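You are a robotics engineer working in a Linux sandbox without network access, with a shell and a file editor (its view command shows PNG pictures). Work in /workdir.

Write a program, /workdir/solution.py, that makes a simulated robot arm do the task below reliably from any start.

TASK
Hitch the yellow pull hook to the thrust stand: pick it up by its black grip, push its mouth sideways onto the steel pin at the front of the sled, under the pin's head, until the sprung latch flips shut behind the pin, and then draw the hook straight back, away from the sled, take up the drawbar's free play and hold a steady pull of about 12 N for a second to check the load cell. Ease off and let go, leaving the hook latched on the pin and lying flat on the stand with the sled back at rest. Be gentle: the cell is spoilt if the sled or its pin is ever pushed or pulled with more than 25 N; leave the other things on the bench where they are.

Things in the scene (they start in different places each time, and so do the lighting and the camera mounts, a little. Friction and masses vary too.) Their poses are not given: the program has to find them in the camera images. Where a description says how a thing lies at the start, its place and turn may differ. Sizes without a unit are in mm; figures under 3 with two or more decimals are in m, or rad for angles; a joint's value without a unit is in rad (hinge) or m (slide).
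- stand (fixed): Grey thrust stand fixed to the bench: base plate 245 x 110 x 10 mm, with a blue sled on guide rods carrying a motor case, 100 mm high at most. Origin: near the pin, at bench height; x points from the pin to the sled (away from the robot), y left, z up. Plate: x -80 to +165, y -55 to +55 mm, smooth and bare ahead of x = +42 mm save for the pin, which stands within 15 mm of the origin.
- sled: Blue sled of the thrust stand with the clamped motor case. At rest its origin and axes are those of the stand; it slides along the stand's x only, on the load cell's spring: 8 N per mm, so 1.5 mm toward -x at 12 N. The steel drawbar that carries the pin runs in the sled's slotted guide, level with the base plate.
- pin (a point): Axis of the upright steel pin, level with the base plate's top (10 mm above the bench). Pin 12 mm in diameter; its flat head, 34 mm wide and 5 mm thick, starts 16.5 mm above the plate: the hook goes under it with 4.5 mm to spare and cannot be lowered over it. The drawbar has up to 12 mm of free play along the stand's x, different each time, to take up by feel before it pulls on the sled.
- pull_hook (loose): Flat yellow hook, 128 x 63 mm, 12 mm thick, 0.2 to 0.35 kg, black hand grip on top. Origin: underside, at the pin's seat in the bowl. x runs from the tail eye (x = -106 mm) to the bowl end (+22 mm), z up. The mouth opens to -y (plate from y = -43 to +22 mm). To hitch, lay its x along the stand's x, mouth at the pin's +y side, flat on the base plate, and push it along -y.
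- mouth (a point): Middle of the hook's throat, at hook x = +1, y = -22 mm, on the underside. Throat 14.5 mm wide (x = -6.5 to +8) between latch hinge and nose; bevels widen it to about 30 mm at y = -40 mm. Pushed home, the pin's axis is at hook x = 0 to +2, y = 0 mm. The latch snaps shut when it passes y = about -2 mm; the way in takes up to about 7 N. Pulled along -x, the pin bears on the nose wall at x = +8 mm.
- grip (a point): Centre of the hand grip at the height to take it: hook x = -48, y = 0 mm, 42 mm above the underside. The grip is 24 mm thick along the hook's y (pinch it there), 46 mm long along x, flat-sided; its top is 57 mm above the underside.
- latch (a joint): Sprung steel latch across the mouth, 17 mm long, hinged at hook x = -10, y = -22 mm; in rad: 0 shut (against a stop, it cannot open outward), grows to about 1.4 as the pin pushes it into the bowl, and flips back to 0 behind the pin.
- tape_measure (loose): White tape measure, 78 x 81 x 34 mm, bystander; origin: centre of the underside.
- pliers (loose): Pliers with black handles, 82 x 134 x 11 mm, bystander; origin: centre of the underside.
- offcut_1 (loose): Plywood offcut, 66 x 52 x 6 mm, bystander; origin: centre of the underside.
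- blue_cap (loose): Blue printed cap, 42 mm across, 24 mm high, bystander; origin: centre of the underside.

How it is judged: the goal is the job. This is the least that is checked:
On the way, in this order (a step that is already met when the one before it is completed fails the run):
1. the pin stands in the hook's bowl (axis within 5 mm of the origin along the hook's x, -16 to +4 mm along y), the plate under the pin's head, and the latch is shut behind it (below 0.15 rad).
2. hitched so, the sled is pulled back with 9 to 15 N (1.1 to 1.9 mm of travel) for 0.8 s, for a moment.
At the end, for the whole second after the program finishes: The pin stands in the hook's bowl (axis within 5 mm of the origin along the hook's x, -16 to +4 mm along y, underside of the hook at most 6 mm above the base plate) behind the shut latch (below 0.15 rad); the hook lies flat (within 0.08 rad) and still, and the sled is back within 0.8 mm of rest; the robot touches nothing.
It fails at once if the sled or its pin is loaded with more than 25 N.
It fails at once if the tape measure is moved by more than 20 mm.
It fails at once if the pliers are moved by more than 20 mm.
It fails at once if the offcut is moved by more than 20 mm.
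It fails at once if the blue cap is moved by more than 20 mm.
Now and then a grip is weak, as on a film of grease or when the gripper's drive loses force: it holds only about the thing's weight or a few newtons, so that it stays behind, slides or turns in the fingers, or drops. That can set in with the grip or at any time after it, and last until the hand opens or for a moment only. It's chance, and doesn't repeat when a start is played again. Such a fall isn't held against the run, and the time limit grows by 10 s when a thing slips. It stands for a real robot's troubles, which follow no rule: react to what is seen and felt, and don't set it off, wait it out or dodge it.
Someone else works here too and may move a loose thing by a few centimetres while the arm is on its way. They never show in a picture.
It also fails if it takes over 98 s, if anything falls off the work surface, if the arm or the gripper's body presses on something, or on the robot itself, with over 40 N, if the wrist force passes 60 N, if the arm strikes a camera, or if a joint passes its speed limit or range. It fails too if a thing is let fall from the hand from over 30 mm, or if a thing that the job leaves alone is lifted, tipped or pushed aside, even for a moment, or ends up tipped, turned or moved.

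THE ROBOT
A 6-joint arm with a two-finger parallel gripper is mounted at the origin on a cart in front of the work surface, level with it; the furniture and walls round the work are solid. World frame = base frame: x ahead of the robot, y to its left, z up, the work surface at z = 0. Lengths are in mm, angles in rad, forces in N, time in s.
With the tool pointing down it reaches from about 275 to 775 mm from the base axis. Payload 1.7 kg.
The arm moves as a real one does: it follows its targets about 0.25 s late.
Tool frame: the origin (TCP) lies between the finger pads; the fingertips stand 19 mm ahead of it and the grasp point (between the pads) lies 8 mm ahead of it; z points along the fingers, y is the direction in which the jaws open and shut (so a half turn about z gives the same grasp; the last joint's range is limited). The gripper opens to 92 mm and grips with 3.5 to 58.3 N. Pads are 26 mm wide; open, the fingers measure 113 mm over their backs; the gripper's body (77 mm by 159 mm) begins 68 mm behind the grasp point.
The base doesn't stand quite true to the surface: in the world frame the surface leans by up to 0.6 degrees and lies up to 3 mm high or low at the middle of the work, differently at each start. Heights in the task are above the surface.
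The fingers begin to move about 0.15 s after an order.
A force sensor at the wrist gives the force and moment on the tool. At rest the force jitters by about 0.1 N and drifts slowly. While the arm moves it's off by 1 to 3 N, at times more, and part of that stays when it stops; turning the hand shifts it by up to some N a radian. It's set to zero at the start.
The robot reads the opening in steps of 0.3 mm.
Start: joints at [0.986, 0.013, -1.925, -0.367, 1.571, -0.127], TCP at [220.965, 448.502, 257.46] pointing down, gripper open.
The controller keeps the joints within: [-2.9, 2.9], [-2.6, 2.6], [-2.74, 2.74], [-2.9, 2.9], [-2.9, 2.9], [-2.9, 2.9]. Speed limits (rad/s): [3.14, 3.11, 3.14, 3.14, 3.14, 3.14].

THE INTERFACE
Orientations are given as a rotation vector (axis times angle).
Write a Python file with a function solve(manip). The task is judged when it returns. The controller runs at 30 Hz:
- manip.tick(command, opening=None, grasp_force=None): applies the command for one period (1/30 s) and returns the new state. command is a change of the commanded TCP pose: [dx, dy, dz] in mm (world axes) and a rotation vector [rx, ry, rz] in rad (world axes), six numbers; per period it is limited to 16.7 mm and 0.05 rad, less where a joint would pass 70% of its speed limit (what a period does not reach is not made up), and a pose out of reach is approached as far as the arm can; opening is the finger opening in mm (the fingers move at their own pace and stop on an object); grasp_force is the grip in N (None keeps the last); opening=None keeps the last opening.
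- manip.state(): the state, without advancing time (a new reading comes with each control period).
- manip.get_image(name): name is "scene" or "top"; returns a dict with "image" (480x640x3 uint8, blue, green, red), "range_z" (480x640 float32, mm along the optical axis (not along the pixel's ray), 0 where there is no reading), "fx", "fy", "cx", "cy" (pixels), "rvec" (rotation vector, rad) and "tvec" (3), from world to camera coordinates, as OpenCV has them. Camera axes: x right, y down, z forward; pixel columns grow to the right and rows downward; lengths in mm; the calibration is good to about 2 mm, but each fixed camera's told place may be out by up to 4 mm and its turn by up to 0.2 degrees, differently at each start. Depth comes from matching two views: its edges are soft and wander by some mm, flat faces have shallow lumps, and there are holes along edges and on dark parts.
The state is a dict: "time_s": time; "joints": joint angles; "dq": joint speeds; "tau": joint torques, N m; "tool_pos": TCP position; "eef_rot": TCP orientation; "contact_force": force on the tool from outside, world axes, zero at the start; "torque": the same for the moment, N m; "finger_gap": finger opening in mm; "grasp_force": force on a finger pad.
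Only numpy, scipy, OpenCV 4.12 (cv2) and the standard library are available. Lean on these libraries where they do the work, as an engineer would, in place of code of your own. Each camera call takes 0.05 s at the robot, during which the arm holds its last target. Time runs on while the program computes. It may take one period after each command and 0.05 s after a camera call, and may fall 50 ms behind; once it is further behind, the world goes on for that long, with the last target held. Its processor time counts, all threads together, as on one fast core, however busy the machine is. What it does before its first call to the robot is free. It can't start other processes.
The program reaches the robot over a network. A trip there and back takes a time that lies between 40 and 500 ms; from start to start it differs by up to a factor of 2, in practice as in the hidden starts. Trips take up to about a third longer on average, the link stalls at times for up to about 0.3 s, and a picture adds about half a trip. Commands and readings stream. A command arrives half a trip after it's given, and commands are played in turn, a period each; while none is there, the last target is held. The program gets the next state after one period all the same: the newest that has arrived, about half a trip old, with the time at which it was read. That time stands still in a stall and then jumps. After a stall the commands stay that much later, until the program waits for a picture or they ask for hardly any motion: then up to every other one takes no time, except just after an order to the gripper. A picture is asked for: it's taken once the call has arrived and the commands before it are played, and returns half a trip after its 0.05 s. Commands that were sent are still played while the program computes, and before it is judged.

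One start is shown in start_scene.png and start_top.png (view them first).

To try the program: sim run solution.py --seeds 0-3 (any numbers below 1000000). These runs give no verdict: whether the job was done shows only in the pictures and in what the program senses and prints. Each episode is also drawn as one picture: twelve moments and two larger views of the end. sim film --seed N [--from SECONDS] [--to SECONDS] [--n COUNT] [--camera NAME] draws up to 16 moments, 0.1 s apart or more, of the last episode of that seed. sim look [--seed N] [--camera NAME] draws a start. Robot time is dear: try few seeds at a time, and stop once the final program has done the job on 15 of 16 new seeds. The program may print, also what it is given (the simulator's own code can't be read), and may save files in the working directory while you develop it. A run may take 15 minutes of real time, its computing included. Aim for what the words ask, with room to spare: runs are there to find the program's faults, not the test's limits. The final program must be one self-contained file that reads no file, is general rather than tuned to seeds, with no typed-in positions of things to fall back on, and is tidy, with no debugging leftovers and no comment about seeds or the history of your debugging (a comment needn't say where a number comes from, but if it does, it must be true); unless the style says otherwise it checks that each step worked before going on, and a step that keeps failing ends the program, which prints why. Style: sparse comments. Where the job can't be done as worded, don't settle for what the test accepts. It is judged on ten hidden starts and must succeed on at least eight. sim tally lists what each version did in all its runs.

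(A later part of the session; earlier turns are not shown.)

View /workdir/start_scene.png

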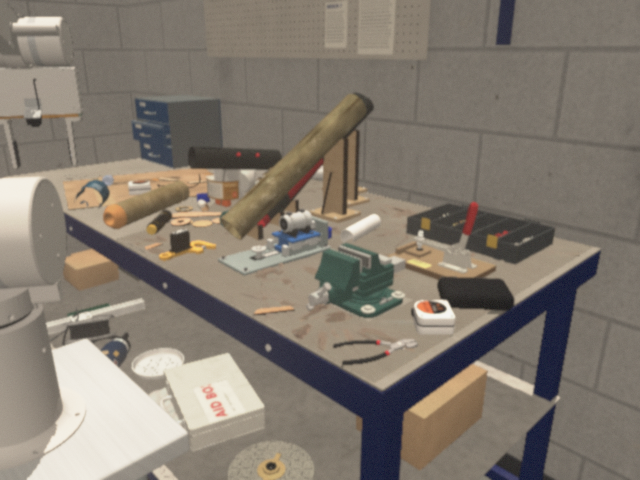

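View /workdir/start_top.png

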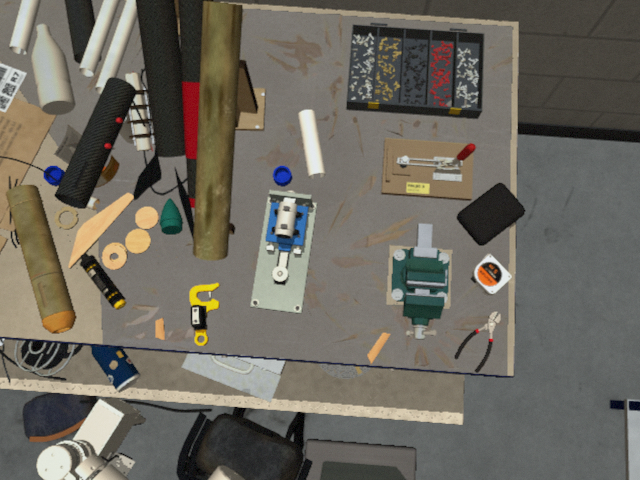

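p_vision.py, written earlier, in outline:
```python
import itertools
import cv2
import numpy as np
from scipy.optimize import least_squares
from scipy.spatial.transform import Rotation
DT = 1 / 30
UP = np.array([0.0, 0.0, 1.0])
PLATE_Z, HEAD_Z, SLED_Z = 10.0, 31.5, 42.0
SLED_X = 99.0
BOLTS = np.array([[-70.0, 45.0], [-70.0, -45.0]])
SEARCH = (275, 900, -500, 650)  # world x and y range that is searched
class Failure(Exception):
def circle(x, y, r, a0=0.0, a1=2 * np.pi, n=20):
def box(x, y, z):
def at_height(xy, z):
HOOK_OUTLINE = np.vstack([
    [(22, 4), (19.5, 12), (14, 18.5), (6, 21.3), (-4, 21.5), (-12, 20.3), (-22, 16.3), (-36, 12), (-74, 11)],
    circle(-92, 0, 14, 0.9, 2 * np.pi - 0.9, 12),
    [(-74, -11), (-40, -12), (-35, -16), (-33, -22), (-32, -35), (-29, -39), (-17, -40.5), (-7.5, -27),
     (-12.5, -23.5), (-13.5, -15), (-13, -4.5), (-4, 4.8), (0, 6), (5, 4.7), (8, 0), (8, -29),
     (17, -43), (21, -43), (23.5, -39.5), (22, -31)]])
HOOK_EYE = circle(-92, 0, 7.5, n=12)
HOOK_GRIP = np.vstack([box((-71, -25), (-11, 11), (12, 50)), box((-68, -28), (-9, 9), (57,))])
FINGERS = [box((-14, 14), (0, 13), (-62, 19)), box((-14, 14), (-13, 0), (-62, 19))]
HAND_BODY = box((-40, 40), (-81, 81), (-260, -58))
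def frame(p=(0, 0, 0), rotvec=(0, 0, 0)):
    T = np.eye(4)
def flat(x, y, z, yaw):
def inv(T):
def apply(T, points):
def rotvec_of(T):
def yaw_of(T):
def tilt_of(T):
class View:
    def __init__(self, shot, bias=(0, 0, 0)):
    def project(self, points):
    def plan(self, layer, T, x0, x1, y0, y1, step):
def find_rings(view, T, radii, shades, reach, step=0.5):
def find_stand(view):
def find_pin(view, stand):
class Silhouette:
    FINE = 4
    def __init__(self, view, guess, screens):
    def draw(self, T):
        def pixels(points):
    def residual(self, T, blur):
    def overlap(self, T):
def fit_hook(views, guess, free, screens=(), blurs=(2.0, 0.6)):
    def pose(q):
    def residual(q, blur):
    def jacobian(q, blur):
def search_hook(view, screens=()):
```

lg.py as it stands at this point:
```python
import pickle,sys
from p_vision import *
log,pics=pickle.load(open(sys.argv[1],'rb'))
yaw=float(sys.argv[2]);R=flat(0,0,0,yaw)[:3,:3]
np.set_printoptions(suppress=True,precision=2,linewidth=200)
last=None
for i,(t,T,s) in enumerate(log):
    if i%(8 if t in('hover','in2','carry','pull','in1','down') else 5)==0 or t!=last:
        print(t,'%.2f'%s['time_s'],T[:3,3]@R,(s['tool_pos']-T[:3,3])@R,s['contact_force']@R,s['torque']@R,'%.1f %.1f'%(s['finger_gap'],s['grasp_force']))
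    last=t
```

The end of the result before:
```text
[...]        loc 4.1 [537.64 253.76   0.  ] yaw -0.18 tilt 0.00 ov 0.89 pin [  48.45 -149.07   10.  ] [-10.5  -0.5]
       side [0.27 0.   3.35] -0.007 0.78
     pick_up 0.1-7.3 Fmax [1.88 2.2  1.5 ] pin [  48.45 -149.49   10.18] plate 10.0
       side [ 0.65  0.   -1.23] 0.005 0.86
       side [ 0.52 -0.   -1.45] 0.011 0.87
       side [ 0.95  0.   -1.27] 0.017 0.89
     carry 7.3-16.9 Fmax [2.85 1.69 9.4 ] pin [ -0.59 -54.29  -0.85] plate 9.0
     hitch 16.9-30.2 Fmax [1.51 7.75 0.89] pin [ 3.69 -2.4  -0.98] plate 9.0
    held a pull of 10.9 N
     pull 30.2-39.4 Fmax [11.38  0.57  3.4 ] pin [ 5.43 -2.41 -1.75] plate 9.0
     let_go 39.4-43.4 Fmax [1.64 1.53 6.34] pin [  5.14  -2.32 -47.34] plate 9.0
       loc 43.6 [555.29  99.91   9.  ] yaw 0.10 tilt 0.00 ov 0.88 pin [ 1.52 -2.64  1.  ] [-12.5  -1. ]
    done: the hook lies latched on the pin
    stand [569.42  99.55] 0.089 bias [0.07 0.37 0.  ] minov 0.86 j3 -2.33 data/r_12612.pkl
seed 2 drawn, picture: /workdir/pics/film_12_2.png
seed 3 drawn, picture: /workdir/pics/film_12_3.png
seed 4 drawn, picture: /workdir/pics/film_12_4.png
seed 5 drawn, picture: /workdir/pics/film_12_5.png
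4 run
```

```bash
cd /workdir; cat > lg.py <<'E'
import pickle,sys
from p_vision import *
log,pics=pickle.load(open(sys.argv[1],'rb'))
yaw=float(sys.argv[2]);R=flat(0,0,0,yaw)[:3,:3];t0,t1,n=map(float,sys.argv[3:6])
np.set_printoptions(suppress=True,precision=2,linewidth=200)
for i,(t,T,s) in enumerate(log):
    if i%n==0 and t0<s['time_s']<t1:
        print(t,'%.2f'%s['time_s'],T[:3,3]@R,(s['tool_pos']-T[:3,3])@R,1000*rotvec_of(frame(rotvec=s['eef_rot'])@inv(T))@R,s['contact_force']@R,'%.1f %.1f'%(s['finger_gap'],s['grasp_force']))
E
python3 lg.py data/r_12107.pkl -0.155 14 51 9
```

View /workdir/pics/film_12_2.png

```text
carry 14.15 [439.29 346.19  64.2 ] [-0.13  4.7  -0.13] [-0.2   0.22 -0.13] [-0.06 -0.49 -3.13] 23.9 51.5
carry 14.46 [439.29 346.19  64.2 ] [ 0.03  0.46 -0.11] [-0.16  0.16 -0.04] [-0.68 -0.21 -3.35] 23.9 51.5
carry 14.75 [439.29 346.19  63.94] [ 0.04 -0.01  0.19] [-0.1  0.1  0.1] [-0.25 -0.48 -3.35] 23.9 51.5
carry 15.06 [439.29 346.19  62.74] [ 0.12 -0.03  1.57] [ 0.33 -0.47  0.04] [-0.8  -0.32 -3.32] 23.9 51.5
carry 15.35 [439.29 346.19  61.54] [0.31 0.08 3.21] [ 1.72 -2.28 -0.  ] [-0.97 -0.14 -3.28] 23.9 51.5
carry 15.65 [439.29 346.19  60.34] [-0.51 -0.53  0.97] [-0.97  1.25  0.01] [-0.74 -0.28 -3.4 ] 23.9 51.5
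carry 15.96 [439.29 346.19  59.14] [-0.05 -0.18  1.22] [-0.26  0.3   0.02] [-0.61 -0.12 -2.97] 23.9 51.5
carry 16.25 [439.29 346.19  57.94] [ 0.01 -0.14  1.26] [-0.19  0.2   0.01] [-0.61 -0.53 -3.18] 23.9 51.5
carry 16.55 [439.29 346.19  56.74] [ 0.03 -0.13  1.26] [-0.17  0.19  0.01] [-0.2  -0.63 -3.31] 23.9 51.5
carry 16.85 [439.29 346.19  55.54] [ 0.03 -0.12  1.26] [-0.17  0.19  0.01] [-0.56 -0.85 -3.34] 23.9 51.5
carry 17.16 [439.29 346.19  54.55] [0.42 0.16 1.82] [ 1.18 -1.69 -0.01] [-1.72 -1.31  0.79] 23.9 51.5
carry 17.45 [439.29 346.19  58.15] [ 0.82  0.45 -1.8 ] [ 2.51 -3.54 -0.03] [-2.36 -1.82  5.9 ] 23.9 51.5
carry 17.76 [439.29 346.19  58.44] [ 0.69  0.37 -2.06] [ 0.67 -0.97 -0.01] [-0.17 -0.19 -1.15] 23.9 51.5
carry 18.05 [439.29 346.19  58.44] [-0.21 -0.27 -1.11] [-0.96  1.49  0.06] [-0.42 -0.71 -3.07] 23.9 51.5
carry 18.76 [439.29 346.19  58.44] [-0.04 -0.12 -0.18] [-0.11  0.39  0.08] [-0.99 -0.24 -3.08] 23.9 51.5
hitch 18.97 [437.92 346.07  58.44] [ 1.34 -0.01 -0.16] [-0.1   0.37  0.08] [-0.62 -0.04 -3.18] 23.9 51.5
hitch 19.36 [437.76 346.06  58.44] [ 0.91 -0.44 -0.48] [-0.96  1.49  0.08] [-0.6  -0.21 -3.49] 23.9 51.5
hitch 19.66 [437.76 346.06  58.44] [ 0.46 -0.89 -0.6 ] [-1.35  1.82 -0.77] [-0.52 -0.31 -3.48] 23.9 51.5
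hitch 19.95 [437.76 346.06  58.44] [ 0.58 -0.87 -0.22] [-0.44  0.57 -1.44] [-0.39 -0.44 -3.64] 23.9 51.5
hitch 20.25 [437.76 345.59  58.44] [ 0.35 -0.08 -0.14] [-0.26  0.26 -0.89] [-0.5  -0.33 -3.58] 23.9 51.5
hitch 20.56 [437.76 343.49  58.44] [-0.1   2.12 -0.16] [-0.11  0.07 -0.27] [-0.48 -0.43 -3.57] 23.9 51.5
hitch 20.85 [437.76 341.39  58.44] [-1.01  3.6   0.05] [-0.45 -0.59  2.25] [-0.71 -0.71 -3.55] 23.9 51.5
hitch 21.15 [437.76 339.31  58.44] [-0.35  2.76 -0.09] [-0.27  0.    0.88] [-0.92 -0.68 -3.5 ] 23.9 51.5
hitch 21.45 [437.76 337.21  58.44] [ 0.    2.32 -0.09] [-0.17  0.11  0.03] [-0.87 -0.67 -3.47] 23.9 51.5
hitch 21.76 [437.76 335.11  58.44] [ 0.04  2.23 -0.11] [-0.17  0.16 -0.03] [-0.54 -0.55 -3.32] 23.9 51.5
hitch 22.06 [437.76 333.01  58.44] [ 0.03  2.24 -0.11] [-0.16  0.16  0.  ] [-0.05 -0.96 -3.64] 23.9 51.5
hitch 22.36 [437.76 330.91  58.44] [ 0.04  2.24 -0.1 ] [-0.14  0.16 -0.01] [-0.56 -0.52 -3.33] 23.9 51.5
hitch 22.66 [437.77 328.81  58.44] [ 0.03  2.24 -0.1 ] [-0.15  0.16  0.  ] [-0.69 -0.89 -3.57] 23.9 51.5
hitch 22.96 [437.77 326.71  58.44] [ 0.04  2.24 -0.1 ] [-0.16  0.15 -0.01] [-1.18 -0.41 -3.66] 23.9 51.5
hitch 23.25 [437.77 324.61  58.44] [ 0.03  2.3  -0.1 ] [-0.15  0.16  0.01] [-0.6  -0.44 -3.19] 23.9 51.5
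hitch 23.56 [437.77 322.51  58.44] [ 0.03  2.23 -0.1 ] [-0.15  0.15 -0.  ] [-0.49 -0.74 -3.13] 23.9 51.5
hitch 23.86 [437.77 320.42  58.44] [-0.07  2.58 -0.04] [0.74 0.38 0.77] [-0.54  1.32 -3.26] 23.9 51.5
hitch 24.16 [437.77 318.62  58.44] [-0.15  2.38  0.  ] [0.61 0.21 0.91] [-1.29  2.89 -3.02] 23.9 51.5
hitch 24.46 [437.77 317.    58.44] [-0.04  2.   -0.03] [0.38 0.19 0.51] [-1.07  3.46 -3.08] 23.9 51.5
hitch 24.76 [437.77 315.45  58.44] [-0.    1.89 -0.06] [0.15 0.18 0.27] [-1.49  3.78 -3.39] 23.9 51.5
hitch 25.06 [437.77 313.97  58.44] [-0.    1.81 -0.06] [0.11 0.15 0.27] [-1.46  4.18 -3.49] 23.9 51.5
hitch 25.35 [437.77 312.57  58.44] [ 0.    1.74 -0.06] [0.1  0.17 0.25] [-1.66  4.3  -3.99] 23.9 51.5
hitch 25.66 [437.77 311.17  58.44] [-0.    1.68 -0.07] [0.09 0.16 0.25] [-1.42  4.32 -2.88] 23.9 51.5
hitch 25.96 [437.77 309.76  58.44] [ 0.02  1.61 -0.08] [-0.1   0.13  0.07] [-1.2   4.12 -3.04] 23.9 51.5
hitch 26.25 [437.77 308.3   58.44] [ 0.04  1.6  -0.13] [-0.29  0.18 -0.14] [-1.53  3.5  -3.24] 23.9 51.5
hitch 26.56 [437.77 306.77  58.44] [ 0.04  1.61 -0.15] [-0.37  0.2  -0.19] [-1.54  2.9  -3.61] 23.9 51.5
hitch 26.85 [437.78 305.13  58.44] [ 0.04  1.77 -0.14] [-0.37  0.2  -0.21] [-1.4   2.49 -3.08] 23.9 51.5
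hitch 27.15 [437.78 303.45  58.44] [ 0.05  1.83 -0.14] [-0.37  0.17 -0.21] [-1.47  2.35 -3.68] 23.9 51.5
hitch 27.45 [437.78 301.75  58.44] [ 0.06  1.82 -0.15] [-0.48  0.17 -0.3 ] [-1.79  1.77 -3.48] 23.9 51.5
hitch 27.76 [437.78 299.94  58.44] [ 0.05  1.89 -0.15] [-0.49  0.16 -0.31] [-1.47  1.79 -3.19] 23.9 51.5
hitch 28.06 [437.78 298.07  58.44] [ 0.06  1.88 -0.19] [-0.68  0.22 -0.48] [-1.46  0.36 -3.62] 23.9 51.5
hitch 28.36 [437.78 296.69  58.44] [ 0.08  1.32 -0.21] [-0.83  0.2  -0.65] [-1.49 -0.91 -3.14] 23.9 51.5
hitch 28.65 [437.78 295.89  58.44] [ 0.12  0.91 -0.06] [ 0.1   0.09 -0.22] [-0.11 -0.71 -3.41] 23.9 51.5
hitch 28.95 [437.78 294.99  58.44] [ 0.06  1.08 -0.  ] [-0.01 -0.05  0.09] [-0.45 -0.6  -3.14] 23.9 51.5
hitch 29.26 [437.78 294.09  58.44] [ 0.05  1.01 -0.04] [-0.08  0.05  0.01] [-0.72 -0.72 -3.06] 23.9 51.5
hitch 29.55 [437.78 293.19  58.44] [ 0.04  1.03 -0.06] [-0.1   0.09  0.  ] [-0.56 -0.6  -3.16] 23.9 51.5
hitch 29.86 [437.78 292.29  58.44] [ 0.03  0.99 -0.08] [-0.14  0.12 -0.01] [-0.94 -0.95 -3.53] 23.9 51.5
hitch 30.16 [437.78 291.39  58.44] [-0.04  1.33 -0.02] [0.59 0.23 0.75] [-0.8   1.21 -3.49] 23.9 51.5
hitch 30.45 [437.78 290.49  58.44] [-0.18  1.9   0.06] [1.62 0.4  1.92] [ 0.13  5.06 -4.46] 23.9 51.5
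hitch 30.76 [437.7  292.29  58.47] [-0.32 -0.13  0.09] [2.16 0.57 2.55] [ 0.21  7.45 -5.07] 23.9 51.5
hitch 31.05 [437.57 295.21  58.51] [-0.21 -3.05  0.05] [1.14 0.32 1.35] [ 0.04  7.2  -5.24] 23.9 51.5
hitch 31.36 [437.57 295.36  58.51] [ 0.41 -2.92  0.06] [ 1.96  0.47 -1.64] [-1.26  3.75 -3.16] 23.9 51.5
hitch 31.66 [437.57 295.36  58.51] [ 0.46 -1.8  -0.16] [-1.39 -0.   -2.56] [-0.46 -0.56 -2.85] 23.9 51.5
pull 32.16 [438.02 295.29  58.5 ] [-0.23 -0.28  0.13] [-0.35 -0.58 -0.02] [ 0.1  -0.37 -3.47] 23.9 51.5
pull 32.45 [439.56 295.04  58.44] [-1.61  0.28  0.09] [1.33 0.43 1.94] [-1.06 -0.35 -3.36] 23.9 51.5
pull 32.76 [439.56 295.04  58.44] [-0.6   0.92  0.41] [ 1.67 -0.11  1.94] [-1.01 -0.64 -3.25] 23.9 51.5
pull 33.05 [439.56 295.04  58.44] [-0.38  0.83  0.46] [ 0.89 -0.56  1.58] [-1.03 -0.6  -3.11] 23.9 51.5
pull 33.35 [439.56 295.04  58.44] [-0.3   0.74  0.48] [ 0.7  -0.7   1.34] [-0.72 -0.63 -3.25] 23.9 51.5
pull 33.66 [439.14 295.04  58.44] [0.47 0.   0.14] [ 0.21 -0.26 -0.19] [-0.73 -0.7  -3.2 ] 23.9 51.5
pull 33.95 [438.39 295.04  58.44] [ 1.19 -0.07 -0.03] [ 0.03 -0.   -0.27] [-0.83 -0.79 -3.13] 23.9 51.5
pull 34.26 [437.64 295.04  58.44] [ 1.71 -0.31 -0.23] [-0.71  0.42 -0.42] [-0.16 -0.55 -3.24] 23.9 51.5
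pull 34.47 [436.89 295.04  58.44] [ 1.56 -0.93 -0.69] [-1.33  1.42 -1.08] [-0.37 -0.45 -3.52] 23.9 51.5
pull 34.85 [436.22 295.04  58.44] [ 1.31 -0.97 -0.7 ] [-1.03  0.91 -1.65] [ 0.07 -0.95 -3.34] 23.9 51.5
pull 35.16 [435.47 295.04  58.44] [ 0.76 -0.38 -0.98] [-1.04  1.53 -0.18] [-0.05 -0.97 -3.61] 23.9 51.5
pull 35.45 [434.72 295.04  58.44] [ 0.89 -0.17 -0.39] [-0.46  0.64  0.04] [ 0.05 -0.71 -3.69] 23.9 51.5
pull 35.75 [433.97 295.04  58.44] [ 0.97 -0.13 -0.15] [-0.2   0.26  0.02] [ 0.48 -0.61 -3.7 ] 23.9 51.5
pull 36.06 [433.22 295.04  58.44] [ 0.97 -0.12 -0.11] [-0.15  0.18  0.  ] [ 0.25 -0.44 -3.59] 23.9 51.5
pull 36.36 [432.47 295.04  58.44] [ 0.97 -0.12 -0.1 ] [-0.14  0.16 -0.  ] [-0.   -0.61 -3.65] 23.9 51.5
pull 36.65 [431.72 295.04  58.44] [ 0.99 -0.11 -0.1 ] [-0.14  0.16  0.01] [-0.08 -0.84 -3.61] 23.9 51.5
pull 36.96 [430.97 295.04  58.44] [ 0.97 -0.11 -0.09] [-0.12  0.16  0.02] [ 0.27 -0.5  -3.48] 23.9 51.5
pull 37.25 [430.22 295.04  58.44] [ 0.99 -0.11 -0.09] [-0.14  0.15  0.03] [ 0.32 -0.33 -3.64] 23.9 51.5
pull 37.56 [429.47 295.04  58.44] [ 0.97 -0.1  -0.09] [-0.13  0.13  0.04] [ 0.11 -0.11 -3.33] 23.9 51.5
pull 37.86 [428.72 295.04  58.44] [ 0.97 -0.11 -0.09] [-0.14  0.15  0.02] [ 0.43 -0.55 -3.18] 23.9 51.5
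pull 38.16 [427.97 295.04  58.44] [ 0.97 -0.12 -0.09] [-0.15  0.14  0.01] [ 0.46 -0.35 -3.39] 23.9 51.5
pull 38.46 [427.22 295.04  58.44] [ 1.   -0.13 -0.08] [-0.19  0.06 -0.03] [ 0.82 -0.54 -3.63] 23.9 51.5
pull 38.75 [426.58 295.04  58.44] [ 1.2  -0.23  0.12] [-0.16 -0.61 -0.5 ] [ 3.01 -0.36 -4.21] 23.9 51.5
pull 39.05 [426.23 295.04  58.44] [ 1.08 -0.29  0.32] [-0.08 -1.29 -0.84] [ 5.81 -0.36 -4.59] 23.9 51.5
pull 39.35 [425.99 295.04  58.44] [ 1.11 -0.34  0.46] [-0.01 -1.76 -1.1 ] [ 6.96 -0.26 -5.03] 23.9 51.5
pull 39.65 [425.8  295.04  58.44] [ 1.18 -0.38  0.57] [-0.03 -2.12 -1.2 ] [ 7.53 -0.38 -4.92] 23.9 51.5
pull 39.95 [425.64 295.04  58.44] [ 1.23 -0.4   0.64] [-0.01 -2.37 -1.32] [ 8.11 -0.2  -5.39] 23.9 51.5
pull 40.26 [425.51 295.04  58.44] [ 1.29 -0.41  0.7 ] [ 0.06 -2.58 -1.46] [ 8.4  -0.56 -5.31] 23.9 51.5
pull 40.56 [425.39 295.04  58.44] [ 1.33 -0.43  0.75] [ 0.1  -2.75 -1.62] [ 8.76 -0.6  -5.49] 23.9 51.5
pull 40.86 [425.29 295.04  58.44] [ 1.38 -0.45  0.8 ] [ 0.06 -2.92 -1.59] [ 9.08 -0.45 -5.63] 23.9 51.5
pull 41.16 [425.21 295.04  58.44] [ 1.41 -0.45  0.84] [ 0.13 -3.05 -1.76] [ 9.37 -0.19 -5.48] 23.9 51.5
pull 41.46 [425.14 295.04  58.44] [ 1.43 -0.47  0.84] [ 0.07 -2.99 -1.71] [ 9.69 -0.16 -5.97] 23.9 51.5
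pull 41.76 [425.08 295.04  58.44] [ 1.47 -0.48  0.94] [ 0.15 -3.36 -1.91] [ 9.59 -0.32 -5.43] 23.9 51.5
pull 42.06 [425.02 295.04  58.44] [ 1.51 -0.5   0.93] [ 0.13 -3.32 -1.93] [ 9.64 -0.23 -5.74] 23.9 51.5
pull 42.36 [424.96 295.04  58.44] [ 1.55 -0.51  0.93] [ 0.12 -3.28 -1.9 ] [ 9.83  0.06 -5.4 ] 23.9 51.5
pull 42.65 [424.92 295.04  58.44] [ 1.57 -0.53  0.98] [ 0.31 -3.45 -2.11] [ 9.97  0.05 -5.51] 23.9 51.5
pull 42.96 [424.88 295.04  58.44] [ 1.59 -0.53  0.99] [ 0.35 -3.49 -2.11] [10.01 -0.12 -5.79] 23.9 51.5
pull 43.26 [424.84 295.04  58.44] [ 1.62 -0.56  1.01] [ 0.33 -3.58 -2.15] [10.07 -0.04 -5.42] 23.9 51.5
pull 43.56 [424.8  295.04  58.44] [ 1.65 -0.56  1.  ] [ 0.31 -3.56 -2.13] [ 9.97 -0.02 -5.32] 23.9 51.5
pull 43.85 [424.82 295.03  58.45] [ 1.62 -0.56  1.  ] [ 0.36 -3.57 -2.1 ] [10.15  0.23 -5.64] 23.9 51.5
pull 44.16 [425.82 294.91  58.68] [ 0.55 -0.4   0.78] [ 0.14 -2.88 -1.72] [10.73 -0.31 -5.75] 23.9 51.5
pull 44.45 [427.49 294.7   59.06] [-1.12 -0.19  0.4 ] [ 0.01 -1.54 -0.92] [10.52 -0.33 -5.86] 23.9 51.5
pull 44.75 [428.9  294.52  59.37] [-2.22  0.1   0.32] [ 0.03 -1.23 -0.42] [ 8.39 -1.46 -5.18] 23.9 51.5
pull 45.05 [429.25 294.47  59.45] [-1.97  0.57  0.74] [ 0.73 -2.37  0.29] [ 4.63 -2.01 -4.68] 23.9 51.6
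pull 45.35 [429.25 294.47  59.45] [-1.58  0.93  0.72] [ 0.14 -1.99  1.89] [ 1.94 -1.13 -3.56] 23.9 51.5
pull 45.66 [429.25 294.47  59.45] [-0.62  0.6   0.53] [ 0.75 -0.48  1.44] [-0.51 -0.78 -3.34] 23.9 51.5
pull 45.96 [429.25 294.47  59.45] [0.15 0.15 0.73] [ 0.96 -1.03  0.21] [-0.67 -0.41 -3.52] 23.9 51.5
let_go 46.25 [429.25 294.47  59.18] [ 0.02 -0.05  0.3 ] [0.24 0.04 0.08] [-0.7  -0.58 -3.41] 23.9 51.5
let_go 46.55 [429.25 294.47  58.58] [-0.04 -0.1   0.44] [-0.18  0.67  0.11] [-0.56 -0.53 -3.63] 23.9 51.5
let_go 46.86 [429.25 294.47  57.98] [-0.2 -0.2 -0. ] [-1.11  2.1   0.1 ] [-0.63 -0.67 -3.45] 23.9 51.5
let_go 47.15 [429.25 294.47  57.38] [-0.08 -0.13  0.35] [-0.44  1.05  0.1 ] [-0.63 -0.67 -3.66] 23.9 51.5
let_go 47.46 [429.25 294.47  56.78] [-0.03 -0.08  0.5 ] [-0.06  0.49  0.11] [-0.59 -0.84 -3.2 ] 23.9 51.5
let_go 47.76 [429.25 294.47  56.18] [-0.01 -0.08  0.55] [0.04 0.34 0.09] [-0.91 -0.81 -3.32] 23.9 51.5
let_go 48.06 [429.25 294.47  55.58] [ 0.02 -0.11  0.57] [-0.11  0.19  0.01] [-0.58 -0.62 -3.33] 23.9 51.5
let_go 48.36 [429.25 294.47  55.05] [0.28 0.01 0.99] [ 0.5  -1.12 -0.06] [-0.8  -0.86 -0.42] 23.9 51.5
let_go 48.65 [429.25 294.47  55.05] [0.4  0.04 0.65] [ 0.64 -1.71 -0.08] [-0.63 -0.17 -0.28] 34.6 0.0
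let_go 48.96 [429.28 294.47  61.66] [ 0.23 -0.04 -6.37] [ 0.16 -0.9  -0.07] [-0.65 -0.43 -0.07] 87.4 0.0
let_go 49.25 [429.44 294.44  90.21] [ -0.21  -0.21 -31.54] [-2.44  3.55 -0.03] [-1.11 -0.71 -0.34] 87.9 0.0
let_go 49.56 [429.52 294.43 105.32] [  0.41   0.26 -18.58] [ 0.38 -0.58 -0.  ] [ 0.71 -0.53  1.15] 87.9 0.0
let_go 49.86 [429.52 294.43 105.32] [ 0.37  0.24 -1.65] [ 0.98 -1.7   0.22] [-0.69 -0.23 -0.02] 87.9 0.0
let_go 50.16 [429.52 294.43 105.32] [ 0.03 -0.28 -0.73] [-0.58  0.75 -0.27] [-0.47 -0.69 -0.16] 87.9 0.0
```

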